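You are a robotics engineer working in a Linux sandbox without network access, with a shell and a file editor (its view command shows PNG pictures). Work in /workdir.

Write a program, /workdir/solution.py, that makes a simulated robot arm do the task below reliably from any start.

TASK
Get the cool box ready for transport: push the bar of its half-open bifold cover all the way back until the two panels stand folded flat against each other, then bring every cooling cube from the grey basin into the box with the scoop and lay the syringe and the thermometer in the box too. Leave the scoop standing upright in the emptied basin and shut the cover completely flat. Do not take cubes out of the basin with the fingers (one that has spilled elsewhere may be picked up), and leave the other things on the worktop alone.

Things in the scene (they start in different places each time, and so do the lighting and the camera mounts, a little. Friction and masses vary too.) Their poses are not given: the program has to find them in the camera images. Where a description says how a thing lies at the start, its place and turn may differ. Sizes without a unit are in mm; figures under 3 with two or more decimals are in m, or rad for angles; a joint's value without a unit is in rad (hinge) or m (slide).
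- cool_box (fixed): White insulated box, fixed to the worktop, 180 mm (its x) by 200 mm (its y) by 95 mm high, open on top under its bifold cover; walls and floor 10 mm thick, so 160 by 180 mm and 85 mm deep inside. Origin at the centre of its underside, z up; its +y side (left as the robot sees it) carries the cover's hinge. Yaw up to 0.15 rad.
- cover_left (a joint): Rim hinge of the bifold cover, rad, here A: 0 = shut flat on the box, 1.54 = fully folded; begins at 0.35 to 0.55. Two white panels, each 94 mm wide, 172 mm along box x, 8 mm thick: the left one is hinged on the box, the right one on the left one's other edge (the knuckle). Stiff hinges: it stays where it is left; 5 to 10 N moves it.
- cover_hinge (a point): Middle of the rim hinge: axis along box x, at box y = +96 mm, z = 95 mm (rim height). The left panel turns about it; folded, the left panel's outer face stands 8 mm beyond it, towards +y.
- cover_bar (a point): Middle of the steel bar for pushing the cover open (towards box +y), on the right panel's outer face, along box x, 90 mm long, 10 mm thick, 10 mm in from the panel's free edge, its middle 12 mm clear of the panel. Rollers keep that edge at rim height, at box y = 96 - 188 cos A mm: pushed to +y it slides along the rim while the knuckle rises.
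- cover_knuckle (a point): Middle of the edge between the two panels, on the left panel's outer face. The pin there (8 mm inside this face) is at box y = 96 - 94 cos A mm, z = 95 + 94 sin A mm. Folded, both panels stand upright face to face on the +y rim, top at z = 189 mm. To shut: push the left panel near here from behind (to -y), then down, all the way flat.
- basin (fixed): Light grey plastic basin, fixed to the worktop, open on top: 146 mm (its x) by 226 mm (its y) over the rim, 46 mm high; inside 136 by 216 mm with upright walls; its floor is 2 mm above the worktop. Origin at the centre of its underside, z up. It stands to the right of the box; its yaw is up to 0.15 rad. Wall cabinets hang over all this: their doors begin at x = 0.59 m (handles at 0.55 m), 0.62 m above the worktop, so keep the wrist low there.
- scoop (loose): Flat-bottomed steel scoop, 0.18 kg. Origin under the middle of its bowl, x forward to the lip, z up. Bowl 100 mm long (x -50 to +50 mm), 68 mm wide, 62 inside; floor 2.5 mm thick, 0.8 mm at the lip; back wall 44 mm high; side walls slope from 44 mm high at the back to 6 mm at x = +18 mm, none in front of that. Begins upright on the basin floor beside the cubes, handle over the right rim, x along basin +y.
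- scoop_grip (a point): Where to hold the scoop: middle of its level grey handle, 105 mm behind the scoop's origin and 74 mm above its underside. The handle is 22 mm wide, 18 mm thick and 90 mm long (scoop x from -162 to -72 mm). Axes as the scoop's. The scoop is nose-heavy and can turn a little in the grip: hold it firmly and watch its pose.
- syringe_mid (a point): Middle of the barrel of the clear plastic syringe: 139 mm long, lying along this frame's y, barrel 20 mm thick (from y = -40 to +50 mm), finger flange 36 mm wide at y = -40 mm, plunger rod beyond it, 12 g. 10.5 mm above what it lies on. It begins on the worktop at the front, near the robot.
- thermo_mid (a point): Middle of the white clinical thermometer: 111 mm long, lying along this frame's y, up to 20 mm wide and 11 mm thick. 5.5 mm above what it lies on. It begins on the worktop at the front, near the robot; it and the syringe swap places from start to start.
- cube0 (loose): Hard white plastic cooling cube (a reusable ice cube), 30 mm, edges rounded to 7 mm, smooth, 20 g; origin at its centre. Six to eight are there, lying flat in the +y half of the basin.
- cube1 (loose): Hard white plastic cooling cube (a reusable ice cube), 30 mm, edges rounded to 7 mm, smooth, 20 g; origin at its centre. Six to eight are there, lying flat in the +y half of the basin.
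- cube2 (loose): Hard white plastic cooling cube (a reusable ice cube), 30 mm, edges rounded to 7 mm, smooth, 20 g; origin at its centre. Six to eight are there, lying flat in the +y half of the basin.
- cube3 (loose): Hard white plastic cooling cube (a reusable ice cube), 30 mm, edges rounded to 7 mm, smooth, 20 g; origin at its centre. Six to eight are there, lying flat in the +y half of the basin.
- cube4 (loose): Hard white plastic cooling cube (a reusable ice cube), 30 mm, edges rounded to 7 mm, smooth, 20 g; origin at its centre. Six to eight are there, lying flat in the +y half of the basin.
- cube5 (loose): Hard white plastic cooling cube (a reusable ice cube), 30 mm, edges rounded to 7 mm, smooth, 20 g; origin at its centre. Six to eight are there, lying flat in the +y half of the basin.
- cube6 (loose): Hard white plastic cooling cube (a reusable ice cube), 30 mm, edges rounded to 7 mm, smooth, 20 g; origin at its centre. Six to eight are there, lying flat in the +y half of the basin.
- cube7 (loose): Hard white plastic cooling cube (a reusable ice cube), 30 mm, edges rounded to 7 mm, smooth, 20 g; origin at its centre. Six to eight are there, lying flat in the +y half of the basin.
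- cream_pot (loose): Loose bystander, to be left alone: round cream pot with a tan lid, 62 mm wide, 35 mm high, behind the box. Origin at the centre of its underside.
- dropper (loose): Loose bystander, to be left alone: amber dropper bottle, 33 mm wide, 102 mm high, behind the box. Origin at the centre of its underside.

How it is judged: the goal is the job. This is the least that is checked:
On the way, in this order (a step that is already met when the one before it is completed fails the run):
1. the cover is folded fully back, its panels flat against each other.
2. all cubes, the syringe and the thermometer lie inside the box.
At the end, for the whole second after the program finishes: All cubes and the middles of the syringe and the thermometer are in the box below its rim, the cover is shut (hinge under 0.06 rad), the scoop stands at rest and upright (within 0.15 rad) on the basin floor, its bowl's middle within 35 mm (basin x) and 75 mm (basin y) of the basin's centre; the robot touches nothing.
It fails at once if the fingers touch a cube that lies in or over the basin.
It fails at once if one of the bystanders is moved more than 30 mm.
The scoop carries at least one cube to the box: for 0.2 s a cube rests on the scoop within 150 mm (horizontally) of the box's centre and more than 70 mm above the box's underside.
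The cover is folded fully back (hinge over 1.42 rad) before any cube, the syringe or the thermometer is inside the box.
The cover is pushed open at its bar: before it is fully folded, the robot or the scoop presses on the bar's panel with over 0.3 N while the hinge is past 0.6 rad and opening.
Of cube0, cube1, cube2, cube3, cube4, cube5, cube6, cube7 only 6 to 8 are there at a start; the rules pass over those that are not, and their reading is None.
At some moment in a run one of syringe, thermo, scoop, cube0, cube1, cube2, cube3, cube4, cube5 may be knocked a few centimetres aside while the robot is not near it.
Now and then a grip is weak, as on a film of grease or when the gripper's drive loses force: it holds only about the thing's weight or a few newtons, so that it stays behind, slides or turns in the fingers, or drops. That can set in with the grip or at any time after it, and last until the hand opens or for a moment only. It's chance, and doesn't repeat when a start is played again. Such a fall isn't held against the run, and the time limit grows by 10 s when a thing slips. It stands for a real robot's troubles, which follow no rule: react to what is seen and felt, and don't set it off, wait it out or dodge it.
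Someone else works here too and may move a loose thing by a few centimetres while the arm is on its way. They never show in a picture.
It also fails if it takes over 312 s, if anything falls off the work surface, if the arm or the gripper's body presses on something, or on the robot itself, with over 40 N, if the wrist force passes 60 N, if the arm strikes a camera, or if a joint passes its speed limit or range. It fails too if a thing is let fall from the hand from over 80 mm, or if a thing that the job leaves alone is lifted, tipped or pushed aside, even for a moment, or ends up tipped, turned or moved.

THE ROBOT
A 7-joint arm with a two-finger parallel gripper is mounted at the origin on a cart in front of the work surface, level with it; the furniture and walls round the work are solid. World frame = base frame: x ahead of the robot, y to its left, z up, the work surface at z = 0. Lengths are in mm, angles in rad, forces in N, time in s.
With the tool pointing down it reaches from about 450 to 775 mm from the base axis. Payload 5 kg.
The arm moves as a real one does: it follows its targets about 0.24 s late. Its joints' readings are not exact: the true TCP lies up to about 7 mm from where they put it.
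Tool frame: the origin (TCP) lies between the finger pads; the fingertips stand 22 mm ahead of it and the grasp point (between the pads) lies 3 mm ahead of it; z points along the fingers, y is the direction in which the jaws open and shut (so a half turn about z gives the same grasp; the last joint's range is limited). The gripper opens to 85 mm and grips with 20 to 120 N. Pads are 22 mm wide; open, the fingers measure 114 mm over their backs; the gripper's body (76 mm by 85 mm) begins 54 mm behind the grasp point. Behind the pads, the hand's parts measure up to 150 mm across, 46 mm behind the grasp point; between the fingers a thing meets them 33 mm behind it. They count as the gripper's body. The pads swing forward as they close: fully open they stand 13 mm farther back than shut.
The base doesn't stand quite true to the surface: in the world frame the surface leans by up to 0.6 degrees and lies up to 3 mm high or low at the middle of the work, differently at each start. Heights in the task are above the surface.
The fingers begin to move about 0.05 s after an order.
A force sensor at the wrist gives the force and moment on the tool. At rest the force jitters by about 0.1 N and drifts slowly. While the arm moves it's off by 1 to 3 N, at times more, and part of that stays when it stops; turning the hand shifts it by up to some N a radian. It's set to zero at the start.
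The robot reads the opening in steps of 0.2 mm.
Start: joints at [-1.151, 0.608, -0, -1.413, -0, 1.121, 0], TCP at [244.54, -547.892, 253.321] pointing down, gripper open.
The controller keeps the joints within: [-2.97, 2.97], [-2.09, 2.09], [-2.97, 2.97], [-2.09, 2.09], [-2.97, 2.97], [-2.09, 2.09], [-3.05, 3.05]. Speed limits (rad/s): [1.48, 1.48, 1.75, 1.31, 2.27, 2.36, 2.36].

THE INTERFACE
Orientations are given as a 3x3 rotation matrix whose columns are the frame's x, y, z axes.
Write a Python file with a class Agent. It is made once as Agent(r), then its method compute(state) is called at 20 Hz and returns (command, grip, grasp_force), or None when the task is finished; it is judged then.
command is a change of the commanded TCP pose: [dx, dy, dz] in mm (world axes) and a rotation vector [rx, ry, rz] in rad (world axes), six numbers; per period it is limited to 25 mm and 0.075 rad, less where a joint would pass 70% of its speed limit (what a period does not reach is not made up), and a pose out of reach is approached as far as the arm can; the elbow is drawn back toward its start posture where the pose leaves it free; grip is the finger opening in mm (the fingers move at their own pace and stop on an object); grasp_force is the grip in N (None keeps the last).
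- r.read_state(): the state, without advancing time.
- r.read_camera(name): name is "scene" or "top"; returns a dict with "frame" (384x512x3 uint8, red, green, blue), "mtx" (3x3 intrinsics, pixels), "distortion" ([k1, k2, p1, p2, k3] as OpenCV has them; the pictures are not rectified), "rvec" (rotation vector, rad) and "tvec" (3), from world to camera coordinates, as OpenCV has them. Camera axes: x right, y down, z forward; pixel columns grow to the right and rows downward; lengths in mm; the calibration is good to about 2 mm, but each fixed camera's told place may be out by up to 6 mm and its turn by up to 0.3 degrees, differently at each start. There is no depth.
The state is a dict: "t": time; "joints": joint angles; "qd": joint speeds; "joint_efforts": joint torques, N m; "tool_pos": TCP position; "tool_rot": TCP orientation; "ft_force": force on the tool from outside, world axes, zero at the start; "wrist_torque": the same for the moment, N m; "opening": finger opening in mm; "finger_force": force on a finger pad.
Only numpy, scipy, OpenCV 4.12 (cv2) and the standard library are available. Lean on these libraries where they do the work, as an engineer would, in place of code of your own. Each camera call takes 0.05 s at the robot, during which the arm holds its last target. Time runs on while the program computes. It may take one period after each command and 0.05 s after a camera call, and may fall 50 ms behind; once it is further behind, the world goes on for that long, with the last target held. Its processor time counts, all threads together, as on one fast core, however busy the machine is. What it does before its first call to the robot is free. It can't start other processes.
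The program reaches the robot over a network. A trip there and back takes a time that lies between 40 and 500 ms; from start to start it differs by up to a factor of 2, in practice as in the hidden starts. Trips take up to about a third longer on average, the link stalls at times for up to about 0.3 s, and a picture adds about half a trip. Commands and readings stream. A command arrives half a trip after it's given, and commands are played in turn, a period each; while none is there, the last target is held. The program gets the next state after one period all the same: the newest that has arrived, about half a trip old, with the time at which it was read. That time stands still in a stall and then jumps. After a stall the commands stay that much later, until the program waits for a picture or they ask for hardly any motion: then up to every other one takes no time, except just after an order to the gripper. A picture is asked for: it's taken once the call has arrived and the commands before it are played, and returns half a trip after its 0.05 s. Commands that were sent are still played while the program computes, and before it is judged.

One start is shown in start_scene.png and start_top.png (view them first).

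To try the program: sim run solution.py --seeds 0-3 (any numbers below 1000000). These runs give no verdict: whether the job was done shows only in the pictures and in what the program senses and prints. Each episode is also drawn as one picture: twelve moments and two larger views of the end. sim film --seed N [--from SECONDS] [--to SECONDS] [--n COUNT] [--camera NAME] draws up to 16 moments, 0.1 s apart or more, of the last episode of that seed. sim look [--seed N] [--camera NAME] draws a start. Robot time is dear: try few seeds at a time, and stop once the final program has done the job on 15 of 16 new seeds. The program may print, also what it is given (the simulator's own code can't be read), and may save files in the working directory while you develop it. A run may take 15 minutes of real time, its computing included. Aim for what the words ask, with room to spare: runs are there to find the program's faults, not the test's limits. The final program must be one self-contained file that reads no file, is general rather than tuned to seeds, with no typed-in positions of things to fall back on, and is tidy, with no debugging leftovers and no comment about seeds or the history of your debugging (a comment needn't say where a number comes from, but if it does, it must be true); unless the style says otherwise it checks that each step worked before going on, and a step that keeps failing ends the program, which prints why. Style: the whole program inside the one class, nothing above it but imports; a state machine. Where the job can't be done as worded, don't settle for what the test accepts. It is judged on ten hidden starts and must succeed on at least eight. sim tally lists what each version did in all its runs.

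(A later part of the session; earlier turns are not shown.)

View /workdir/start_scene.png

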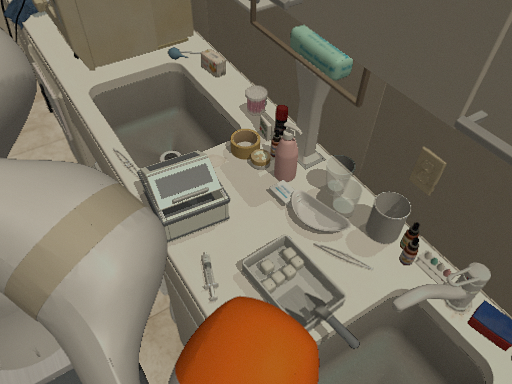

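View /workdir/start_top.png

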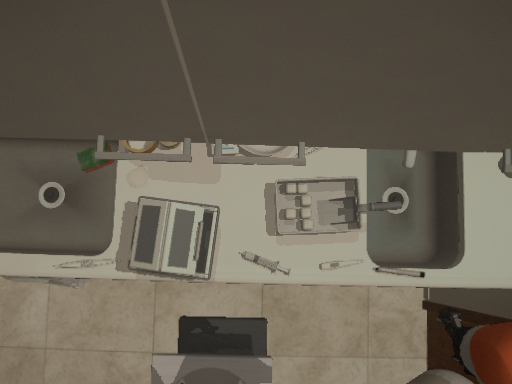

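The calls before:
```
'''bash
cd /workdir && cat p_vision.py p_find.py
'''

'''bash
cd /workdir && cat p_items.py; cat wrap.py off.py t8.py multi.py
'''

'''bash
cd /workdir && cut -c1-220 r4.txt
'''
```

```text
    # ---------------------------------------------------------------- pictures

    def picture(self, name):
        shot = self.r.read_camera(name)
        colour = shot["frame"].astype(np.float32) + 10
        light = np.log(colour.mean(axis=2))
        green = np.log(colour) @ np.float32([-1, 2, -1])
        turn = cv2.Rodrigues(np.asarray(shot["rvec"], float))[0]
        return {"name": name, "frame": shot["frame"], "turn": turn, "tvec": np.ravel(shot["tvec"]),
                "mtx": shot["mtx"], "distortion": shot["distortion"], "eye": -turn.T @ np.ravel(shot["tvec"]),
                "fine": cv2.GaussianBlur(light, (0, 0), 0.6), "coarse": cv2.GaussianBlur(light, (0, 0), 1.3),
                "green": cv2.GaussianBlur(green, (0, 0), 0.8)}

    def look(self):
        return [self.picture("top"), self.picture("scene")]

    def compare(self, views):
        """Adds two layers that run from 0 to -1 where a view has changed, or got darker, since the first look.

        Where the scoop stood at that look, a change says nothing either way.
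        """
        parts = (self.grid((-55, 55), (-39, 39), (0, 46)), self.grid((-170, -50), (-15, 15), (62, 86)))
        for view, old in zip(views, self.first_views):
            darker = old["fine"] - view["fine"]
            change = np.abs(darker) + np.abs(view["green"] - old["green"]) / 2
            view["same"], view["darker"] = (-np.tanh(np.maximum(a - 0.025, 0) / 0.12) for a in (change, darker))
            for part in parts:
                corners = self.project(view, self.scoop_points(part, self.first_scoop[None])[0])
                cv2.fillConvexPoly(view["same"], cv2.convexHull(np.column_stack(corners).astype(np.int32)), -0.6)

    def project(self, view, points):
        """The pixels of work points (cv2.projectPoints is too slow for so many)."""
        if view["name"] == "scene":
            points = points + self.blend(self.scene_shift, points)
        seen = points.astype(np.float32) @ view["turn"].T.astype(np.float32) + view["tvec"].astype(np.float32)
        x, y = seen[..., 0] / seen[..., 2], seen[..., 1] / seen[..., 2]
        k1, k2, p1, p2, k3 = map(float, view["distortion"])
        (fx, _, cx), (_, fy, cy), _ = view["mtx"].tolist()
        r2 = x * x + y * y
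        radial = 1 + r2 * (k1 + r2 * (k2 + r2 * k3))
        u = x * radial + 2 * p1 * x * y + p2 * (r2 + 2 * x * x)
        v = y * radial + 2 * p2 * x * y + p1 * (r2 + 2 * y * y)
        return u * fx + cx, v * fy + cy

    def sample(self, view, points, layer="fine"):
        """A layer's values at a grid of work points."""
        return cv2.remap(view[layer], *self.project(view, points), cv2.INTER_LINEAR, borderMode=cv2.BORDER_REPLICATE)

    def contrast(self, view, pairs, layer="fine"):
        """For each pose, how well its pairs of points (light, dark, light, ...) match a picture: -1 to 1."""
        values = self.sample(view, pairs, layer)
        return np.tanh((values[:, 0::2] - values[:, 1::2]) / 0.3).mean(axis=1)

    @staticmethod
    def grid(*axes):
        return np.stack(np.meshgrid(*axes, indexing="ij"), axis=-1).reshape(-1, len(axes))

    @staticmethod
    def placed(model, poses):
        """A model's points at each of many upright poses (x, y, yaw)."""
        poses, model = poses.astype(np.float32), model.astype(np.float32)
        c, s = np.cos(poses[:, 2:3]), np.sin(poses[:, 2:3])
        x, y, z = np.moveaxis(model, -1, 0)
        return np.stack([poses[:, :1] + c * x - s * y, poses[:, 1:2] + s * x + c * y, z + 0 * c], axis=-1)

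    @staticmethod
    def border(start, end, to_light, count):
        """Pairs of points across a straight border between light and dark."""
        line = np.linspace(start, end, count)
        return np.stack([line + to_light, line - to_light], axis=1).reshape(-1, 3)

    @staticmethod
    def scan(score, poses):
        return np.concatenate([score(poses[i:i + 2000]) for i in range(0, len(poses), 2000)])

    def refine(self, score, pose, spread, rounds=10, count=120):
        """Climbs a score by the cross-entropy method; returns the pose and its score."""
        pose, spread = np.array(pose, float), np.array(spread, float)
        for _ in range(rounds):
            poses = pose + spread * self.rng.standard_normal((count, len(pose)))
            best = poses[np.argsort(-score(poses))[:count // 8]]
            spread = 0.3 * spread + 0.7 * np.sqrt(((best - pose) ** 2).mean(axis=0))
            pose = best.mean(axis=0)
        return pose, float(score(pose[None])[0])

    # ---------------------------------------------------------------- box and basin

    def cover_model(self, angle, gap=2.5, count=12):
        """The borders of the dark windows on the two panels, and the inner edge of the right rim."""
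        c, s = np.cos(angle), np.sin(angle)
        across, hinge = np.array([1.0, 0, 0]), np.array([0, 96.0, 95.0])
        up, down = np.array([0, -c, s]), np.array([0, -c, -s])
        parts = [self.border((-75, -90, 95), (75, -90, 95), np.array([0, -gap, 0]), count)]
        for root, along, near, far in ((hinge + [0, 8 * s, 8 * c], up, 15.0, 75.0),
                                       (hinge + 94 * up + [0, -8 * s, 8 * c], down, 15.5, 67.2)):
            for sign, depth in ((-1, near), (1, far)):
                middle = root + depth * along
                parts.append(self.border(middle - 60 * across, middle + 60 * across, sign * gap * along, count))
                side = root + sign * 71 * across
                parts.append(self.border(side + (near + 6) * along, side + (far - 6) * along,
                                         sign * gap * across, count // 2))
        return np.vstack(parts)

    def cover_points(self, angles):
        """cover_model() for many angles at once."""
        basis = lambda a: np.stack([np.ones_like(a), np.cos(a), np.sin(a)], axis=-1)
        known = np.array([0.0, 0.8, 1.6])
        weights = basis(angles) @ np.linalg.inv(basis(known))
        return np.tensordot(weights, np.array([self.cover_model(a) for a in known]), 1)

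    def find_box(self, top, scene):
        """Returns the box's pose, the cover's angle and the scene camera's offset from the top camera."""
        poses = self.grid(np.arange(380, 720, 6.0), np.arange(-100, 400, 6.0), np.arange(-0.15, 0.16, 0.05))
        model = self.cover_model(0.45, gap=5, count=5)
        rough = poses[self.scan(lambda q: self.contrast(top, self.placed(model, q), "coarse"), poses).argmax()]

        def score(q):
            points = self.placed(self.cover_points(q[:, 3]), q)
            return (self.contrast(top, points) + self.contrast(scene, points + (q[:, 4:] * [1, 1, 0])[:, None])) / 2

        fit, quality = max((self.refine(score, [*rough, 0.45, 0, 0, 0], [4, 4, 0.03, 0.05, 7, 7, 0], 15)
                            for _ in range(2)), key=lambda result: result[1])
        if quality < 0.45:
            raise self.Failure("the cool box is not to be seen")
        return fit[:3], fit[3], fit[4:]

    def find_cover(self, views):
        """The cover's angle."""
        angles = np.arange(0, 1.55, 0.02)
        points = self.placed(self.cover_points(angles), np.tile(self.box, (len(angles), 1)))
        score = sum(self.contrast(view, points) for view in views)
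        print('cover score', score.max(), np.sort(score)[-12])
        return angles[score.argmax()]

    def basin_model(self, eye, count=16):
        """The light rim against the dark side of each wall, for a camera at eye in the basin's frame."""
        parts = []
        for axis, half, length in ((0, 70.5, 104), (1, 110.5, 64)):
            normal, along = np.eye(3)[axis], length * np.eye(3)[1 - axis]
            for sign in (-1, 1):
                width = (eye[axis] - sign * half) * 44 / eye[2]
                toward, width = np.sign(width) * normal, abs(width)
                if width < 2.5:
                    continue
                rim = sign * half * normal + [0, 0, 46]
                gap = 1.25 + min(width / 4, 1.25)
                parts.append(self.border(rim + gap * toward - along, rim + gap * toward + along, -gap * toward, count))
                if width < 12:
                    foot = rim + (5 + width - gap) * toward
                    parts.append(self.border(foot - along, foot + along, gap * toward, count // 2))
        return np.vstack(parts)

    def find_basin(self, top, scene):
        """Returns the basin's pose and the scene camera's offset there."""
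        def scorer(pose, count, layer):
            models = [self.basin_model(self.within(pose, view["eye"]), count) for view in (top, scene)]
            return lambda q: (self.contrast(top, self.placed(models[0], q), layer)
                              + 2 * self.contrast(scene, self.placed(models[1], q + np.c_[q[:, 3:5], 0 * q[:, 2:]]), layer)
                              - ((q[:, 3:5] / 18) ** 2).sum(axis=1)) / 3

        poses = self.grid(np.arange(420, 720, 4.0), self.box[1] - np.arange(215, 600, 4.0),
                          np.arange(-0.15, 0.16, 0.043), [0], [0])
        scores = self.scan(scorer([*poses[:, :2].mean(axis=0), 0], 8, "coarse"), poses)
        fits = [self.refine(scorer(pose, 20, "fine"), pose, [3, 3, 0.02, 2.5, 2.5], 12)
                for pose in self.peaks(poses, scores, 4, 8)]
        fit, quality = max(fits, key=lambda result: result[1])
        if quality < 0.3:
            raise self.Failure("the basin is not to be seen")
        print('basin', fit, [round(f[1], 2) for f in fits])
        return fit[:3], self.scene_shift[0] + [fit[3], fit[4], 0]

    @staticmethod
    def peaks(poses, scores, count, apart):
        """The best poses that lie apart from one another."""
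        scores, found = scores.copy(), []
        for _ in range(count):
            found.append(poses[scores.argmax()])
            scores[np.linalg.norm(poses[:, :2] - found[-1][:2], axis=1) < apart] = -np.inf
        return found

    # ---------------------------------------------------------------- scoop

    @staticmethod
    def scoop_strips(count):
        """The scoop's dark parts as cross-sections: two ends, the direction of the part, half its thickness."""
        rows = [(x, 0, 74, x, 0, 74, 1, 0, 0, 10.5) for x in np.linspace(-155, -78, count)]
        rows += [(x, y, 3, x, y, 44 - 0.56 * (x + 50), 1, 0, 0, 1.2)
                 for x in np.linspace(-44, 12, count) for y in (-32.5, 32.5)]
        rows += [(-48.5, y, 3, -48.5, y, 44, 0, 1, 0, 1.2) for y in np.linspace(-28, 28, count // 2)]
        rows += [(-152, y, 74, -78, y, 74, 0, 1, 0, 6.0) for y in np.linspace(-4, 4, count // 4)]
        return np.array(rows, np.float32)

    def scoop_score(self, views, poses, count, layer):
        """How well the scoop's dark parts match the pictures, for many poses (x, y, z, heading, pitch, roll)."""
        strips = self.scoop_strips(count)
        middle, half = (strips[:, 0:3] + strips[:, 3:6]) / 2, (strips[:, 3:6] - strips[:, 0:3]) / 2
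        origins = poses[:, :3].astype(np.float32)
        turns = Rotation.from_euler("ZYX", poses[:, 3:]).as_matrix().astype(np.float32)
        gap, total = (5.0 if layer == "coarse" else 2.8), 0.0
        for view in views:
            sight = np.einsum("mi,mij->mj", view["eye"].astype(np.float32) - origins, turns)
            across = np.cross(strips[:, 6:9], sight[:, None])
            across /= np.linalg.norm(across, axis=2, keepdims=True)
            width = np.abs((across * half).sum(axis=2)) + strips[:, 9]
            inner = np.maximum(width - gap, 0)
            offsets = np.stack([width + gap, inner, -width - gap, -inner], axis=2)
            local = (middle[:, None] + offsets[..., None] * across[:, :, None]).reshape(len(origins), -1, 3)
            total += self.contrast(view, local @ turns.transpose(0, 2, 1) + origins[:, None], layer)
        return total / len(views)

    def scoop_points(self, model, poses):
        return model @ Rotation.from_euler("ZYX", poses[:, 3:]).as_matrix().transpose(0, 2, 1) + poses[:, None, :3]

    def scoop_gap(self, poses):
        """How far the scoop would float above the worktop, the basin or the box; negative if sunk in."""
        underside = np.vstack([self.grid(np.linspace(-50, 50, 6), (-32, 32), [0]), self.grid(np.arange(-160, -70, 8.0), [0], [65])])
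        points, ground = self.scoop_points(underside, poses), 0.0
        for frame, inside, wall, floor, top in ((self.box, (80, 90), 10, 10, 95), (self.basin, (68, 108), 5, 2, 46)):
            out = (np.abs(self.within(frame, points)[..., :2]) - inside).max(axis=2)
            ground = ground + np.interp(out, [0, 3, wall - 2, wall + 1], [floor, top, top, 0])
        return (points[..., 2] - ground).min(axis=1)

    def fallen_score(self, views, poses, count, layer):
        """scoop_score(), helped by what has changed since the first look and by what the scoop can rest on."""
        body = np.vstack([self.grid(np.linspace(-30, 42, 4), (-24, 0, 24), [2]), self.grid(np.linspace(-155, -65, 10), [0], [74])])
        changed = np.mean([self.sample(view, self.scoop_points(body, poses), "same").mean(axis=1) for view in views], axis=0)
        lip = self.scoop_points(np.vstack([self.border((50, -27, 0), (50, 27, 0), [3, 0, 0], 6)] + [
            self.border((22, y, 0), (46, y, 0), [0, y / 11, 0], 3) for y in (-34, 34)]), poses)
        end = self.scoop_points(self.border((-164, -4, 74), (-164, 4, 74), [-6, 0, 0], 3), poses)
        tips = np.mean([np.abs(self.contrast(view, lip, layer)) + self.contrast(view, lip, "same")
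                        + self.contrast(view, end, layer) + self.contrast(view, end, "same") for view in views], axis=0)
        misfit = np.interp(self.scoop_gap(poses), [-20, -2, 2, 12, 35, 60], [0.3, 0, 0, 0.06, 0.1, 0.3])
        return (0.55 * self.scoop_score(views, poses, count, layer) + 0.45 * self.scoop_score(views, poses, count, "same")
                + 0.1 * tips - 0.4 * changed - misfit - 0.15 * np.abs(poses[:, 5]) - 0.2 * np.maximum(poses[:, 4] - 0.5, 0))

    def fit_scoop(self, score, views, starts, spread, count=3, rounds=8):
        """The best fit from the most promising of many poses."""
        scores = self.scan(lambda q: score(views, q, 4, "coarse"), starts)
        fits = [self.refine(lambda q: score(views, q, 12, "fine"), pose, spread, rounds)
                for pose in self.peaks(starts, scores, count, 10)]
        return max(fits, key=lambda result: result[1])

    def find_standing_scoop(self, views):
        """The best pose for the scoop standing on the basin's floor, and the quality of the match."""
        spots = self.grid(np.arange(-40, 41, 5.0), np.arange(-66, 62, 5.0), [2], np.arange(-0.7, 0.71, 0.07), [0], [0])
        spots[:, :3] = self.placed(spots[:, :3], self.basin[None])[0]
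        spots[:, 3] += self.basin[2] + np.pi / 2
        return self.fit_scoop(self.scoop_score, views, spots, [3, 3, 0, 0.04, 0, 0])

    def find_scoop(self, views):
        """The scoop's pose: standing in the basin, or else however it has fallen."""
        if views is self.first_views:
            return self.first_scoop
        standing, quality = self.find_standing_scoop(views)
        print('scoop quality', quality)
        if quality > 0.6:
            return standing
        score = lambda q: self.fallen_score(views, q, 12, "fine")
        propped = standing + self.grid(*[np.arange(-16, 17, 4.0)] * 2, np.arange(0, 33, 8.0), (-0.1, 0, 0.1),
                                       np.arange(-0.6, 0.5, 0.12), [0])
        pose, match = max((self.fit_scoop(self.fallen_score, views, starts[np.abs(self.scoop_gap(starts) - 8) < 16],
                                          [4, 4, 4, 0.05, 0.07, 0.08], count, 10)
                           for starts, count in ((self.fallen_poses(views[0]), 8), (propped, 3))),
                          key=lambda result: result[1])
        print('fallen', pose, match, score(standing[None]), self.scoop_gap(pose[None]))
        if quality > 0.45 and max(quality, score(standing[None])[0]) > match - 0.04:
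            return standing
        if match < 0.4:
            raise self.Failure("the scoop is not to be seen")
        if np.abs(pose[4:]).max() < 0.2 and pose[2] < 14:
            level, level_match = self.refine(score, pose * [1, 1, 0, 1, 0, 0] + [0, 0, 1, 0, 0, 0], [4, 4, 0, 0.03, 0, 0])
            print('level', level, level_match)
            if level_match > match - 0.08:
                return level
        return pose

    def fallen_poses(self, top):
        """Poses of the scoop with its bowl in the box, or its handle on a bar that is new in the top view."""
        xs, ys = np.arange(330, 760, 3.0), np.arange(self.basin[1] - 300, self.box[1] + 130, 3.0)
        light, same = (self.plan_view(top, (0, 0, 0), xs, ys, 70, layer) for layer in ("fine", "same"))
        i, j = np.mgrid[-14:15, -14:15] * 3.0
        headings, maps = np.arange(24) * np.pi / 24, []
        for heading in headings:
            along, across = i * np.cos(heading) + j * np.sin(heading), j * np.cos(heading) - i * np.sin(heading)
            strips = [np.float32((abs(along) < 36) & (abs(across - offset) < half))
                      for offset, half in ((0, 8), (-16, 4), (16, 4))]
            middle, left, right = (cv2.filter2D(0.5 * light + same, -1, strip / strip.sum()) for strip in strips)
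            maps.append(np.tanh((left - middle) / 0.6) + np.tanh((right - middle) / 0.6))
        bars = np.c_[self.grid(xs, ys), headings[np.argmax(maps, axis=0).ravel()]]
        poses = []
        for x, y, heading in self.peaks(bars, np.max(maps, axis=0).ravel(), 10, 30):
            lies = self.grid(np.arange(14, 175, 10.0), (-129, -117, -105), (heading, heading + np.pi),
                             np.arange(-0.75, 1.3, 0.15), (0, -0.4, 0.4))
            handles = top["eye"] + np.outer((lies[:, 0] - top["eye"][2]) / (70 - top["eye"][2]), [x, y, 70] - top["eye"])
            turns = Rotation.from_euler("ZYX", lies[:, 2:]).as_matrix()
            poses.append(np.c_[handles - lies[:, 1:2] * turns[:, :, 0] - 74 * turns[:, :, 2], lies[:, 2:]])
        boxed = self.grid(np.arange(-45, 46, 7.5), np.arange(-64, 33, 8.0), np.arange(15, 70, 10.0),
                          np.arange(-0.24, 0.25, 0.12) + self.box[2] + np.pi / 2, np.arange(0.05, 0.8, 0.13), [0])
        boxed[:, :3] = self.placed(boxed[:, :3], self.box[None])[0]
        return np.vstack(poses + [boxed])

    def scoop_moved(self, view):
        """Whether a picture clearly shows the scoop somewhere else than where it was seen."""
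        shifts = self.grid(np.arange(-50, 51, 5.0), np.arange(-50, 51, 5.0), [0], np.arange(-0.4, 0.41, 0.1), [0], [0])
        pose, quality = self.fit_scoop(self.scoop_score, [view], self.scoop + shifts, [3, 3, 0, 0.04, 0, 0])
        there = self.refine(lambda q: self.scoop_score([view], q, 12, "fine"), self.scoop, [1.5, 1.5, 0, 0.01, 0, 0], 3)[1]
        print('follow', pose - self.scoop, quality, there)
        return self.standing() and quality > there + 0.15

    # ---------------------------------------------------------------- cubes and small things

    def plan_view(self, view, frame, xs, ys, z, layer="fine"):
        """A picture resampled on a level grid in an upright frame."""
        points = self.placed(self.grid(xs, ys, [z]), np.array([frame], float))
        return self.sample(view, points.reshape(len(xs), len(ys), 3), layer)

    @staticmethod
    def sectors(ring):
        """Twelve kernels that together cover a ring between two radii."""
        middle = ring[1] + 2
        kernels = np.zeros((12, 2 * middle + 1, 2 * middle + 1), np.uint8)
        for kernel, angle in zip(kernels, np.arange(12) * np.pi / 6):
            for ray in (angle - 0.15, angle, angle + 0.15):
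                cv2.line(kernel, *[(round(middle + d * np.cos(ray)), round(middle + d * np.sin(ray))) for d in ring], 1)
        return kernels

    def blob_map(self, view, frame, xs, ys, z, sign, core, ring, scale):
        """For each point of a 2 mm grid, how far it is a light (sign 1) or dark (-1) patch, bordered all round."""
        pad = ring[1] + 2
        wide = lambda a: a[0] + 2.0 * np.arange(-pad, len(a) + pad)
        image = sign * self.plan_view(view, frame, wide(xs), wide(ys), z)
        least = lambda kernel: cv2.erode(image, kernel)[pad:-pad, pad:-pad]
        middle = least(cv2.getStructuringElement(cv2.MORPH_ELLIPSE, (core, core)))
        steps = [np.tanh((middle - least(sector) - 0.02) / scale) for sector in self.sectors(ring)]
        return cv2.GaussianBlur(np.sort(steps, axis=0)[:8].mean(axis=0), (0, 0), 1.0)

    def cube_map(self, view, frame, xs, ys, z):
        """How much each point looks like a cube's top: a whole face, or the ridge of one that rests on an edge."""
        return np.maximum(self.blob_map(view, frame, xs, ys, z, 1, 7, (6, 9), 0.1),
                          0.85 * self.blob_map(view, frame, xs, ys, z, 1, 3, (5, 9), 0.15))

    def spill_map(self, views, xs, ys):
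        """How much each point looks like a patch of a cube's size that has got darker, with no change round it."""
        maps = []
        for view in views:
            darker = -self.plan_view(view, (0, 0, 0), xs, ys, 17, "darker")
            inside = np.mean([cv2.dilate(darker, sector, borderValue=0) for sector in self.sectors((4, 9))], axis=0)
            around = np.mean([cv2.erode(darker, sector, borderValue=1) for sector in self.sectors((13, 16))], axis=0)
            maps.append(cv2.GaussianBlur(inside - around, (0, 0), 1.5))
        return np.mean(maps, axis=0)

    def find_cubes(self, views, frame, xs, ys, z, least):
        """Cubes whose tops are at height z: rows of x and y in the frame, and the quality of the match."""
        match = np.mean([self.cube_map(view, frame, xs, ys, z) for view in views], axis=0).ravel()
        spots = self.peaks(np.c_[self.grid(xs, ys), match], match, 12, 25)
        return np.array([spot for spot in spots if spot[2] > least]).reshape(-1, 3)

    def cubes_in_basin(self, views, scoop=None):
        """Less is asked of a cube that was seen before and not touched since, more of a patch beside the scoop."""
        cubes = self.find_cubes(views, self.basin, np.arange(-56, 57, 2.0), np.arange(-96, 97, 2.0), 29, 0.33)
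        least = np.full(len(cubes), 0.52)
        least[(np.linalg.norm(cubes[:, None, :2] - self.unswept[:, :2], axis=2) < 8).any(axis=1)] = 0.33
        if scoop is not None and len(cubes):
            x, y, _ = self.within(scoop[[0, 1, 3]], self.placed(cubes, self.basin[None])[0]).T
            least[(x > -110) & (x < 35) & (np.abs(y) < 66)] = 0.76
        return cubes[cubes[:, 2] > least]

    def cubes_on_scoop(self, views):
        bowl = self.scoop[[0, 1, 3]]
        return self.find_cubes(views, bowl, np.arange(-36, 45, 2.0), np.arange(-22, 23, 2.0), self.scoop[2] + 30, 0.7)

    def cubes_in_box(self, views):
        return self.find_cubes(views[:1], self.box, np.arange(-68, 69, 2.0), np.arange(-78, 79, 2.0), 38, 0.68)

    def spilled_cube(self, views, xs, ys):
        """The clearest cube on the worktop, if any; less is asked while some are missing in the box."""
        shaped = np.mean([cv2.dilate(self.cube_map(view, (0, 0, 0), xs, ys, 27), np.ones((5, 5), np.uint8))
                          for view in views], axis=0)
        spilled = self.spill_map(views, xs, ys)
        match = np.minimum(spilled - 0.15, shaped).ravel()
        places = self.grid(xs, ys, [0])
        x, y, _ = self.within(self.scoop[[0, 1, 3]], places).T
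        match[~self.on_worktop(places, 10) | ((x > -200) & (x < 0) & (np.abs(y) < 50))] = 0
        for blank in self.blanks:
            match[np.linalg.norm(places[:, :2] - blank[:2], axis=1) < 20] = 0
        print('stray', match.max(), places[match.argmax()])
        if match.max() < (0.36 if self.cubes_boxed < self.cube_count else 0.55):
            return {}
        near = np.linalg.norm(places - places[match.argmax()], axis=1) < 9
        return {"cube": np.average(places[near], axis=0, weights=np.exp(10 * spilled.ravel()[near]))}

    def things_left(self, views):
        """The poses of what still has to go into the box: spilled cubes, the syringe, the thermometer."""
        xs, ys = np.arange(330, 720, 2.0), np.arange(self.basin[1] - 230, self.box[1] + 160, 2.0)
        left = self.spilled_cube(views, xs, ys)
        for name in ("syringe", "thermometer"):
            if name in self.laid:
                continue
            pose, quality = self.find_item(name, views, xs, ys)
            print(name, pose, quality)
            if quality >= self.THINGS[name]["least_match"]:
                left[name] = pose
            elif name in self.lost and (np.abs(self.within(self.box, self.lost[name])[:2]) < (75, 85)).all():
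                self.say(f"the {name} slipped out over the box and is not on the worktop: it lies inside")
                self.laid[name] = np.r_[self.lost[name][:2], self.box[2]]
            else:
                left[name] = self.find_by_outline(name, views, xs, ys)
        return left

    def thing_moved(self, name, pose, view):
        """Whether a picture no longer shows a thing where it was seen."""
        near = np.arange(-90, 91, 2.0)
        found, quality = self.find_item(name, [view], pose[0] + near, pose[1] + near)
        there = self.item_score(name, [view], pose + self.grid(*[np.arange(-3, 4, 1.5)] * 2, (-0.04, 0, 0.04))).max()
        print('follow', found - pose, quality, there)
        return there < max(quality - 0.13, 0.2)
```

```text
    @staticmethod
    def item_model(name):
        """Pairs of points (light, dark), as (along, across), for a thing's dark spot and for its outline."""
        if name == "syringe":
            spot = [((y0, w), (y1, w)) for y0, y1 in ((9, 16), (30, 23)) for w in (1.5, 5)]
            spot += [((y, 12), (y, 6)) for y in (17, 22)]
            outline = [((y, 15), (y, 9.5)) for y in range(-34, 50, 8)]
            outline += [((y, 10), (y, 4)) for y in (-50, -58, -66)] + [((56, 8), (56, 1))]
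            outline += [((-40.5 + d, w), (-40.5, w)) for d in (-7, 7) for w in (12, 16)]
            outline += [((-73.5 + d, 7), (-73.5, 7)) for d in (-6, 6)] + [((54, 7), (48, 7))]
        else:
            spot = [((y0, 2), (y1, 2)) for y0, y1 in ((2, 9), (33, 26))]
            spot += [((y, 8), (y, 3)) for y in (11, 17.5, 24)]
            half = lambda y: np.interp(y, [-55, -30, 0, 20, 50], [2, 5, 9, 10, 9])
            outline = [((y, half(y) + 5), (y, half(y))) for y in range(-50, 54, 8)]
            outline += [((y, half(y) - 5.5), (y, half(y))) for y in (-26, -20, -14, -8, -2, 34, 40, 46, 51)]
            outline += [((y, 3), (55, 3)) for y in (49, 61)]
        both_sides = lambda pairs: np.concatenate([pairs, np.multiply(pairs, [1, -1])]).reshape(-1, 2)
        return both_sides(spot), both_sides(outline)

    def item_score(self, name, views, poses):
        """Shadows beside a thing only hide parts of its outline, so those parts hardly count against it."""
        height = self.THINGS[name]["spot"][2]
        spot, outline = (self.placed(np.c_[pairs, np.full(len(pairs), z)], poses)
                         for pairs, z in zip(self.item_model(name), (height, 0.7 * height)))
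        total = 0.0
        for view in views:
            values, tints = self.sample(view, outline), self.sample(view, spot, "green")
            edged = np.tanh((values[:, 0::2] - values[:, 1::2]) / 0.1).clip(-0.2).mean(axis=1)
            green = np.tanh((tints[:, 1::2] - tints[:, 0::2]) / 0.1).mean(axis=1)
            if name == "thermometer":
                total += (self.contrast(view, spot) + edged + green) / 3
            else:
                total += (self.contrast(view, spot) + edged - np.maximum(green - 0.3, 0)) / 2
        return total / len(views)

    def find_item(self, name, views, xs, ys):
        """The syringe or the thermometer, sought by its piston or display on a 2 mm grid.

        Returns its pose (x, y, heading) and the quality of the match.
        """
        along, _, height = self.THINGS[name]["spot"]
        isolated = np.mean([self.blob_map(view, (0, 0, 0), xs, ys, height, -1, 3, (4, 9), 0.25) for view in views], axis=0)
        green = np.mean([self.plan_view(view, (0, 0, 0), xs, ys, height, "green") for view in views], axis=0)
        green = np.clip((green - cv2.blur(green, (15, 15))) / 0.1, 0, 1)
        likely = (isolated * (green if name == "thermometer" else 1 - 0.7 * green)).ravel()
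        places = self.grid(xs, ys)
        likely[~self.on_worktop(places, 6)] = -1
        origins = lambda q: q - along * np.c_[np.cos(q[:, 2]), np.sin(q[:, 2]), 0 * q[:, 2]]
        score = lambda q: self.item_score(name, views, origins(q))
        fits = []
        for x, y in self.peaks(places, likely, 5, 15):
            poses = self.grid(x + np.arange(-2, 3, 2), y + np.arange(-2, 3, 2), np.arange(0, 2 * np.pi, 0.06))
            fits.append(self.refine(score, poses[score(poses).argmax()], [1.2, 1.2, 0.03], 5, 64))
        print([round(f[1],2) for f in fits],end=' ')
        pose, quality = max(fits, key=lambda result: result[1])
        return origins(pose[None])[0], quality

    def find_by_outline(self, name, views, xs, ys):
        """A thing that has landed with its mark down, sought where the worktop has got darker since the last look."""
        now, before = (self.plan_view(view, (0, 0, 0), xs, ys, 6) for view in (views[0], (self.last_views or [self.first_view])[0]))
        places = self.grid(xs, ys)
        fresh = cv2.GaussianBlur(np.tanh((before - now - 0.02).clip(0) / 0.05), (0, 0), 8).ravel() * self.on_worktop(places, 6)
        outline = self.item_model(name)[1]

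        def score(poses):
            points = self.placed(np.c_[outline, np.full(len(outline), 7.0)], poses)
            values = [self.sample(view, points) for view in views]
            return np.mean([np.tanh((v[:, 0::2] - v[:, 1::2]) / 0.1).clip(-0.2).mean(axis=1) for v in values], axis=0)

        near = np.arange(-39, 40, 3.0)
        poses = np.vstack([self.grid(x + near, y + near, np.arange(0, 2 * np.pi, 0.1)) for x, y in self.peaks(places, fresh, 2, 70)])
        pose, quality = max((self.refine(score, start, [1.5, 1.5, 0.04], 6, 64)
                             for start in self.peaks(poses, self.scan(score, poses), 6, 6)), key=lambda result: result[1])
        print('outline', pose, quality)
        if quality < 0.3:
            raise self.Failure(f"the {name} is not to be seen")
        self.unmarked.add(name)
        return pose

    def on_worktop(self, places, margin):
        """Which places lie clear of the box and the basin."""
        points = np.c_[places[:, :2], np.zeros(len(places))]
        return np.all([(np.abs(self.within(frame, points)[:, :2]) > np.add(half, margin)).any(axis=1)
                       for frame, half in ((self.box, (90, 100)), (self.basin, (73, 113)))], axis=0)



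import pickle as _pk, os as _os, time as _tm
_Base = Agent
class _R:
    def __init__(s, r, a): s.r, s.a = r, a
    def read_state(s): return s.r.read_state()
    def read_camera(s, n):
        d = s.r.read_camera(n); a = s.a
        a._put('pic', dict(d, name=n, t=a.now['t'], state=a.state, now=a.now, box=a.box, basin=a.basin, bias=a.bias, shift=a.scene_shift, sag=a.sag, grip=a.grip, scoop=a.scoop)); return d
class Agent(_Base):
    def __init__(s, r):
        s._id = '%d_%d' % (_tm.time() % 1e6, _os.getpid()); print('log', s._id)
        s._f = open('/workdir/log/%s.pkl' % s._id, 'wb')
        np.set_printoptions(suppress=True, precision=2, linewidth=200, legacy='1.25')
        super().__init__(_R(r, s))
    def _put(s, k, v): _pk.dump((k, v), s._f); s._f.flush()
    def compute(s, st):
        out = super().compute(st)
        s._put('log', np.r_[st['t'], st['tool_pos'], st['ft_force'], st['wrist_torque'], st['opening'], st['finger_force'], s.target, s.angles[0], s.angles[1], st['joints'], st['qd'], st['tool_rot'].ravel()])
        return out
from common import *
import solution,time
np.set_printoptions(suppress=True,precision=2,linewidth=200)
class R:
    def read_camera(s,n): return s.d
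def agent():
    a=solution.Agent(R()); a.now={'t':0}; return a
def view(a,d,n):
    a.r.d=d; return a.picture(n)
def pv(a,v,frame,xs,ys,z): return np.ascontiguousarray(a.plan_view(v,frame,xs,ys,z,'frame')[...,::-1])
from off import *
from plot import get
import sys
ims=[]
def setup(k,t):
    P=get(k)['pic']; i=next(i for i,d in enumerate(P) if d['t']>=t-.06 and d['name']=='top'); d=P[i]
    a=agent(); a.box,a.basin,a.scene_shift,a.bias=d['box'],d['basin'],d['shift'],d['bias']; a.tries['take the scoop']=1
    a.first_view=view(a,P[0],'top'); a.first_views=[view(a,P[2],'top'),view(a,P[3],'scene')]
    a.first_scoop=P[4]['scoop']; V=[view(a,P[i],'top'),view(a,P[i+1],'scene')]; a.compare(V); return a,V
def px(a,v,P):
    P=P+(a.blend(a.scene_shift,P) if v['name']=='scene' else 0)
    return cv2.projectPoints(P,cv2.Rodrigues(v['turn'])[0],v['tvec'],v['mtx'],v['distortion'])[0].reshape(-1,2)
if __name__=='__main__':
  for spec in sys.argv[1:]:
    k,t=spec.split(':'); a,V=setup(k,float(t)); t0=time.time(); print(spec)
    try: q=a.find_scoop(V)
    except Exception as e: print(e); continue
    a.scoop=q; print(q,round(time.time()-t0,1))
    try: print(a.plan_scoop_grasp()[1])
    except Exception as e: print(e)
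    M=np.array([[-162,0,74],[-72,0,74],[-50,0,44],[-50,34,44],[18,34,6],[50,34,0],[50,-34,0],[18,-34,6],[-50,-34,44],[-50,0,44.]])
    for v in V:
        u=px(a,v,a.scoop_points(M,q[None])[0]); c=u.mean(0).astype(int)-[60,45]
        im=cv2.resize(cv2.convertScaleAbs(v['frame'][c[1]:c[1]+90,c[0]:c[0]+120,::-1],alpha=1.3),None,fx=4,fy=4,interpolation=cv2.INTER_CUBIC)
        cv2.polylines(im,[((u-c+.5)*4).astype(np.int32)],0,(0,0,255)); ims.append(im)
  cv2.imwrite('pics/a.png',tile(ims,4))
import sys,cv2,numpy as np
from plot import get
from common import tile
ims=[]
for spec in sys.argv[1:]:
    k,t=spec.split(':'); P=get(k)['pic']; i=next(i for i,d in enumerate(P) if d['t']>=float(t)-.06 and d['name']=='top')
    for d in P[i:i+2]:
        im=d['frame'][135:295,105:410] if d['name']=='top' else d['frame'][135:345,110:380]
        im=cv2.resize(cv2.convertScaleAbs(im[...,::-1],alpha=1.3),None,fx=3.3 if d['name']=='top' else 2.514,fy=3.3 if d['name']=='top' else 2.514,interpolation=cv2.INTER_CUBIC)[:527]
        cv2.putText(im,spec,(5,18),0,.6,(0,0,255),2); ims.append(im)
cv2.imwrite('pics/a.png',np.vstack([np.hstack(ims[i:i+2]) for i in range(0,len(ims),2)]))
```

```text
seed 20: stopped at 52.43 s: the force at the wrist passed 60 N (52.43 s, 0.57 s of it while the program computed)
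  peaks (forces smoothed over 0.04 s; joint_speed as a share of its limit): {'wrist_N': 63.09, 'joint_speed': 0.5}; upsets: ['syringe was moved 26 mm at 1.8 s']
  printed:
    log 226469_2136
       0.0 s  survey
       0.7 s  feel_box
      15.2 s  open_cover
      23.7 s  feel_inside
    bias [5.25 3.64 3.26] box [528.79 153.62   0.01]
      32.1 s  assess
    basin [ 524.91 -207.26    0.05   -0.21    1.44] [0.4, 0.37, 0.21, 0.26]
    cover score 0.89249635 0.5485854
    cover 1.54 scoop [ 21.07 -28.03   2.  ] [1.6 0.  0. ] cubes [[48.0, 74.0, 0.92], [16.0, 74.0, 0.91], [-18.0, 68.0, 0.9], [50.0, 32.0, 0.88], [14.0, 30.0, 0.85], [-18.0, 26.0, 0.83]] False
      34.4 s  take_scoop
    scoop grasp [-95.  74.   0.  80.] 11.0
    follow [-2.13  6.47  0.    0.02  0.    0.  ] 0.3625902533531189 0.3722039461135864
    grip 19.762 117.0940587320365 0.10481744467576024 [-0.55 -0.03 -2.08 -0.1  -0.01  0.  ]
      44.0 s  load
    balance 0.011
    floor -5.633607271397921 sag -0.07067743762745027
seed 21: stopped at 208.60 s: the arm or the gripper's body pressed on something with over 40 N (arm wrist2 on hang_screen2_c3) (208.6 s, 0.85 s of it while the program computed)
  peaks (forces smoothed over 0.04 s; joint_speed as a share of its limit): {'wrist_N': 22.53, 'joint_speed': 0.7}; upsets: ['thermo knocked at 37.1 s']
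  printed:
    log 226469_2138
       0.0 s  survey
       0.5 s  feel_box
      10.7 s  open_cover
      18.6 s  feel_inside
    bias [-2.89 -9.31  5.31] box [526.92  18.86  -0.12]
      25.1 s  assess
    basin [ 560.71 -264.75    0.14   -0.11   -1.51] [0.79, 0.81, 0.44, 0.79]
    cover score 0.822809 0.52241147
    cover 1.54 scoop [ -3.21 -46.51   2.  ] [1.73 0.   0.  ] cubes [[50.0, 76.0, 0.97], [-16.0, 78.0, 0.94], [18.0, 76.0, 0.93], [52.0, 36.0, 0.91], [-16.0, 40.0, 0.91], [16.0, 40.0, 0.88], [-50.0, 78.0, 0.87]] False
      27.4 s  take_scoop
    scoop grasp [-95.  74.   0.  80.] 16.240912415111637
    follow [0.31 2.24 0.   0.   0.   0.  ] 0.6882733106613159 0.6871508359909058
    grip 20.244000000000003 117.24425196647644 0.1449987247847149 [-0.17  0.4  -2.02 -0.14 -0.01  0.01]
      36.3 s  load
    balance 0.04
    floor 2.7250124006727106 sag 0.010316395030884143
    lane 0.0 4.0 end 113.0681689822987
    balance 0.096
      53.9 s  pour
      60.3 s  review_basin
    cubes [[52.0, 76.0, 0.97], [52.0, 36.0, 0.91], [-50.0, 78.0, 0.76]]
    resync 1.461893569862528 0.004202852732101327
    balance 0.012
      62.6 s  load
    balance 0.014
    side -0.23374953348118765
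    floor 5.806250722640101 sag 0.054110707997194536
    lane 32.5 4.0 end 107.79817116353419
    balance 0.034
      81.7 s  pour
      88.5 s  review_basin
    cubes [[-50.0, 78.0, 0.76]]
    resync 17.539387841122405 0.028119716173845257
    balance 0.002
      91.0 s  load
    balance 0.013
    floor 3.344921878231304 sag 0.07123811821511086
    lane -32.5 4.0 end 108.8780513299741
    balance 0.006
     108.0 s  pour
     114.4 s  review_basin
    cubes []
    resync 4.692016300228204 0.011955160441898857
    balance 0.004
     116.8 s  park_scoop
    balance -0.01
    floor 0.834935172781357 sag 0.06429938734159373
     123.8 s  let_go
     124.5 s  assess
    cover score 0.8185754 0.5120544
    scoop quality 0.7036176323890686
    cover 1.54 scoop [  0.98 -17.64   2.  ] [1.72 0.   0.  ] cubes [[4.0, -90.0, 0.77]] False
     128.1 s  take_scoop
    scoop grasp [-95.  74.   0.  80.] 11.000000000000014
    follow [ 0.87  2.4   0.   -0.    0.    0.  ] 0.7336317896842957 0.7329776287078857
    grip 20.244000000000003 117.25969791412354 0.10886120042950727 [ 0.48 -0.09 -1.41 -0.11 -0.01 -0.02]
     136.6 s  load
    balance 0.047
    floor 2.2038474574305837 sag 0.005071050265098387
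    lane -5.0 4.0 end 105.74626334523168
    balance 0.002
     154.7 s  pour
     164.2 s  review_basin
    cubes []
    resync 44.09495014332192 0.7159632140914423
    balance 0.038
     168.4 s  park_scoop
    balance 0.032
    floor -8.460035526402521 sag -0.07069481626478868
     176.9 s  let_go
     177.6 s  assess
    cover score 0.8189987 0.50829357
    scoop quality 0.7109233140945435
    cover 1.54 scoop [  0.6  -22.13   2.  ] [1.72 0.   0.  ] cubes [[4.0, -96.0, 0.84]] False
     181.2 s  take_scoop
    scoop grasp [-95.  74.   0.  80.] 11.000000000000014
    follow [ 0.54  2.41  0.   -0.    0.    0.  ] 0.732849657535553 0.7317041754722595
    grip 20.244000000000003 117.2512435913086 0.14124499017774456 [-0.26  0.09 -2.07 -0.14 -0.01  0.02]
     189.8 s  load
    balance 0.025
    floor 9.329155706466878 sag 0.07995042160000444
    lane -5.0 4.0 end 105.74603536295686
    balance -0.004
     206.6 s  pour
seed 22: ran (166.02 s, 1.68 s of it while the program computed)
  peaks (forces smoothed over 0.04 s; joint_speed as a share of its limit): {'wrist_N': 29.68, 'joint_speed': 0.52}
  printed:
    log 226469_2141
       0.0 s  survey
       0.5 s  feel_box
      12.8 s  open_cover
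      20.6 s  feel_inside
    bias [ 3.66 -0.92  1.76] box [456.96  65.78   0.04]
      27.9 s  assess
    basin [ 521.67 -187.38   -0.14    0.26    0.26] [0.72, 0.73, 0.39, 0.41]
    cover score 0.9964562 0.5267888
    cover 1.54 scoop [  5.22 -51.36   2.  ] [1.45 0.   0.  ] cubes [[48.0, 30.0, 0.96], [-16.0, 74.0, 0.95], [48.0, 70.0, 0.95], [16.0, 32.0, 0.94], [-50.0, 36.0, 0.94], [16.0, 78.0, 0.94], [-50.0, 78.0, 0.94], [-18.0, 3
      30.2 s  take_scoop
    scoop grasp [-95.  74.   0.  80.] 21.5504857407756
    follow [ 0.22 10.56  0.    0.01  0.    0.  ] 0.5253502130508423 0.5076587796211243
    grip 20.244000000000003 117.251797914505 0.13863220517752683 [-0.25 -0.02 -2.04 -0.14  0.02 -0.  ]
      39.0 s  load
    balance -0.012
    side 0.5601040317181614
    floor 1.7405124719227842 sag 0.00040774400754444676
    lane 32.5 4.0 end 109.70260531022673
    balance 0.119
      58.5 s  pour
      65.0 s  review_basin
    cubes [[-50.0, 36.0, 0.94], [-50.0, 76.0, 0.93], [-18.0, 32.0, 0.86], [-24.0, 74.0, 0.8]]
    balance -0.027
      65.8 s  load
    balance -0.005
    floor 5.74744689595741 sag 0.0421412165576291
    lane -32.5 4.0 end 108.67317853638085
    balance 0.123
      83.3 s  pour
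      89.9 s  review_basin
    cubes []
    balance -0.021
      90.7 s  park_scoop
    balance -0.002
    floor 4.7915012266059165 sag 0.06687368779688128
      97.2 s  let_go
      97.9 s  assess
    cover score 0.99445 0.50809944
    scoop quality 0.7041431665420532
    cover 1.54 scoop [  1.43 -21.15   2.  ] [1.43 0.   0.  ] cubes [] False
    stray 0.33486235 [350.    52.62   0.  ]
    [0.83, 0.46, 0.47, 0.46, 0.42] syringe [ 388.69 -298.64    1.9 ] 0.8289914727210999
    [0.6, 0.34, 0.33, 0.26, 0.28] thermometer [ 400.46 -153.74    1.56] 0.5984588265419006
    in box 6 of 8 [0.98 0.98 0.98 0.91 0.86 0.78] lying {'syringe': array([ 388.69, -298.64,    1.9 ]), 'thermometer': array([ 400.46, -153.74,    1.56])}
     101.3 s  pick
    room 9.355529317208664
    [0.65, 0.31, 0.29, 0.3, 0.27] follow [-1.18  1.11  0.02] 0.6510702967643738 0.63331604
    pick syringe [ 388.69 -298.64    1.9 ] [ 387.42 -294.85    2.79] [ 1.9   0.   -0.09] [ 387.4  -294.85    1.94]
    width 18.075
     115.3 s  lay
    placing room 9.02845996215882 -2.2795161790903062
    lay [ -6.   -18.    39.79] [ 3.59  0.   -0.09] True None 18.075
     125.9 s  assess
    cover score 0.99403286 0.5033182
    scoop quality 0.7031707763671875
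    cover 1.54 scoop [  1.43 -21.08   2.  ] [1.43 0.   0.  ] cubes [] False
    stray 0.06531471 [406.   180.62   0.  ]
    [0.6, 0.35, 0.31, 0.3, 0.23] thermometer [ 400.47 -153.66    1.56] 0.5978996753692627
    in box 6 of 8 [0.98 0.98 0.98 0.9  0.86 0.74] lying {'thermometer': array([ 400.47, -153.66,    1.56])}
     128.3 s  pick
    room 5.542301658034759
    [0.68, 0.22, 0.23, 0.24, 0.23] follow [ 0.01  1.37 -0.  ] 0.6807870864868164 0.68010587
    pick thermometer [ 400.47 -153.66    1.56] [ 400.54 -141.66    5.28] [ 1.56 -0.24 -0.09] [ 400.5  -141.66    2.21]
    width 15.906
     141.4 s  lay
    placing room 19.882175436803053 -10.0
    lay [ 6.    0.   42.28] [ 1.62 -0.24 -0.09] True None 15.906
     150.4 s  assess
    cover score 0.98647654 0.49386662
    scoop quality 0.7024000883102417
    cover 1.54 scoop [  1.44 -21.04   2.  ] [1.43 0.   0.  ] cubes [] False
    stray 0.35395226 [354.    58.62   0.  ]
    in box 8 of 8 [0.98 0.98 0.98 0.91 0.86 0.79 0.77 0.71] lying {}
     152.8 s  shut_cover
    shut [455.77  96.4  102.49]
     162.1 s  assess
    cover score 1.3414463 0.69540477
    scoop quality 0.7037029266357422
    cover 0.0 scoop [  1.43 -21.02   2.  ] [1.44 0.   0.  ] cubes [] False
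     164.2 s  the box is packed and shut
seed 23: ran (211.66 s, 13.29 s of it while the program computed)
  peaks (forces smoothed over 0.04 s; joint_speed as a share of its limit): {'wrist_N': 32.56, 'joint_speed': 0.65}; upsets: ['syringe was moved 27 mm at 1.4 s', 'cube4 knocked at 29.5 s']
  printed:
    log 226469_2145
       0.0 s  survey
       0.5 s  feel_box
      12.7 s  open_cover
      20.6 s  feel_inside
    bias [0.79 0.65 4.72] box [456.62 114.58  -0.12]
      27.6 s  assess
    basin [ 581.35 -229.59    0.07    1.43    0.16] [0.64, 0.31, 0.31, 0.64]
    cover score 0.9519982 0.6531806
    cover 1.54 scoop [  8.58 -43.96   2.  ] [1.6 0.  0. ] cubes [[52.0, 36.0, 0.98], [-50.0, 64.0, 0.98], [-16.0, 34.0, 0.98], [18.0, 36.0, 0.97], [18.0, 74.0, 0.97], [-14.0, 78.0, 0.97], [52.0, 76.0, 0.97], [-50.0, 28.0
      29.9 s  take_scoop
    scoop grasp [-95.  74.   0.  80.] 12.923036094626283
    follow [0.65 0.32 0.   0.   0.   0.  ] 0.4879264533519745 0.4874267578125
    grip 20.485 117.2443699836731 0.12746047902534588 [ 0.53  0.59 -1.23 -0.13 -0.02  0.02]
      39.3 s  load
    balance 0.014
    floor -1.3001395460509855 sag -0.02920965245377949
    lane 2.5 4.0 end 116.48429064645094
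    balance 0.084
      59.1 s  pour
      66.1 s  review_basin
    cubes [[52.0, 46.0, 0.99], [-50.0, 64.0, 0.98], [54.0, 80.0, 0.97], [-48.0, 30.0, 0.91]]
    balance -0.006
      66.9 s  load
    balance 0.009
    side 1.6286049770460806
    floor 7.234725308252038 sag 0.03258468586795457
    lane -32.5 4.0 end 108.35737548555451
    balance 0.039
      86.3 s  pour
      93.4 s  review_basin
    cubes [[52.0, 46.0, 0.99], [54.0, 80.0, 0.97]]
    balance -0.007
      94.2 s  load
    balance 0.013
    floor 3.335969596492518 sag 0.05028607083629409
    lane 32.5 4.0 end 108.08822879159717
    balance 0.034
     111.8 s  pour
     118.9 s  review_basin
    cubes []
    resync 2.5650349117544264 0.0021576261175438815
    balance -0.007
     121.2 s  park_scoop
    balance 0.003
    floor 1.9044683070577122 sag 0.05202087391294718
     128.9 s  let_go
     129.6 s  assess
    cover score 0.95823574 0.61114264
    scoop quality 0.5118032693862915
    fallen [ 582.25 -250.36    8.88    1.63   -0.07    0.03] 0.6157993997924188 [0.53] [2.3]
    level [ 583.27 -249.83    1.      1.64    0.      0.  ] 0.5427087545394897
    cover 1.54 scoop [  0.58 -20.32   1.  ] [1.64 0.   0.  ] cubes [] False
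    stray 0.19926646 [366.   200.41   0.  ]
    [0.71, 0.48, 0.34, 0.41, 0.29] syringe [ 473.33 -310.06    1.55] 0.7093630433082581
    [0.7, 0.29, 0.33, 0.31, 0.38] thermometer [ 409.13 -166.34    1.75] 0.6991947889328003
    in box 8 of 8 [0.99 0.99 0.96 0.96 0.93 0.91 0.91 0.8 ] lying {'syringe': array([ 473.33, -310.06,    1.55]), 'thermometer': array([ 409.13, -166.34,    1.75])}
     133.5 s  pick
    room 6.918493459442786
    [0.71, 0.45, 0.33, 0.44, 0.38] follow [-0.22 -0.05  0.01] 0.7123391628265381 0.71025085
    pick syringe [ 473.33 -310.06    1.55] [ 473.41 -306.06    2.79] [ 1.55  0.   -0.09] [ 473.44 -306.05    2.8 ]
    width 18.075
     150.3 s  lay
    placing room 11.416587829589844 -7.883676221773136
    lay [-12.   -12.    39.79] [ 2.25  0.   -0.09] True None 18.075
     161.0 s  assess
    cover score 0.945716 0.6009947
    scoop quality 0.5104798674583435
    fallen [ 582.4  -250.01    8.58    1.64   -0.07    0.02] 0.6119619527490371 [0.52] [2.1]
    level [ 583.4  -249.88    1.      1.64    0.      0.  ] 0.5396833419799805
    cover 1.54 scoop [  0.71 -20.38   1.  ] [1.64 0.   0.  ] cubes [] False
    stray 0.14812732 [366.   200.41   0.  ]
    [0.7, 0.32, 0.31, 0.36, 0.34] thermometer [ 409.17 -166.35    1.75] 0.700393557548523
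    in box 12 of 8 [0.99 0.98 0.95 0.94 0.93 0.91 0.89 0.85 0.77 0.76 0.76 0.69] lying {'thermometer': array([ 409.17, -166.35,    1.75])}
     163.1 s  pick
    room 35.67851255061005
    [0.7, 0.26, 0.28, 0.25, 0.21] follow [-0.26  0.15 -0.  ] 0.6971771121025085 0.6932874
    pick thermometer [ 409.17 -166.35    1.75] [ 406.99 -154.55   -0.  ] [1.75 0.   0.  ] [ 407.07 -154.55   -0.74]
    width 17.111
     178.7 s  lay
    placing room 18.678022822285406 -10.0
    lay [ 0.  0. 37.] [1.66 0.   0.  ] True [456.77 114.57  40.48] 17.111
     189.0 s  assess
    cover score 0.94054383 0.59429723
    scoop quality 0.5108139514923096
    fallen [ 582.1  -249.51    9.96    1.65   -0.1     0.01] 0.6137594962492638 [0.53] [2.42]
    level [ 583.32 -250.01    1.      1.64    0.      0.  ] 0.5428018569946289
    cover 1.54 scoop [  0.62 -20.5    1.  ] [1.64 0.   0.  ] cubes [] False
    stray 0.17057091 [366.   200.41   0.  ]
    in box 11 of 8 [0.98 0.96 0.95 0.93 0.91 0.91 0.85 0.82 0.75 0.72 0.7 ] lying {}
     191.1 s  shut_cover
    shut [460.33 145.   102.13]
     204.3 s  assess
    cover score 1.1973306 0.81340927
    scoop quality 0.5134212374687195
    fallen [ 582.24 -249.63    9.45    1.65   -0.09    0.01] 0.6082669756071204 [0.53] [2.33]
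    level [ 583.43 -249.57    1.      1.64    0.      0.  ] 0.5416847467422485
    cover 0.04 scoop [  0.75 -20.08   1.  ] [1.64 0.   0.  ] cubes [] False
     206.4 s  the box is packed and shut
seed 20 drawn, picture: /workdir/pics/film_32_20.png
seed 21 drawn, picture: /workdir/pics/film_32_21.png
seed 22 drawn, picture: /workdir/pics/film_32_22.png
seed 23 drawn, picture: /workdir/pics/film_32_23.png
4 run
```

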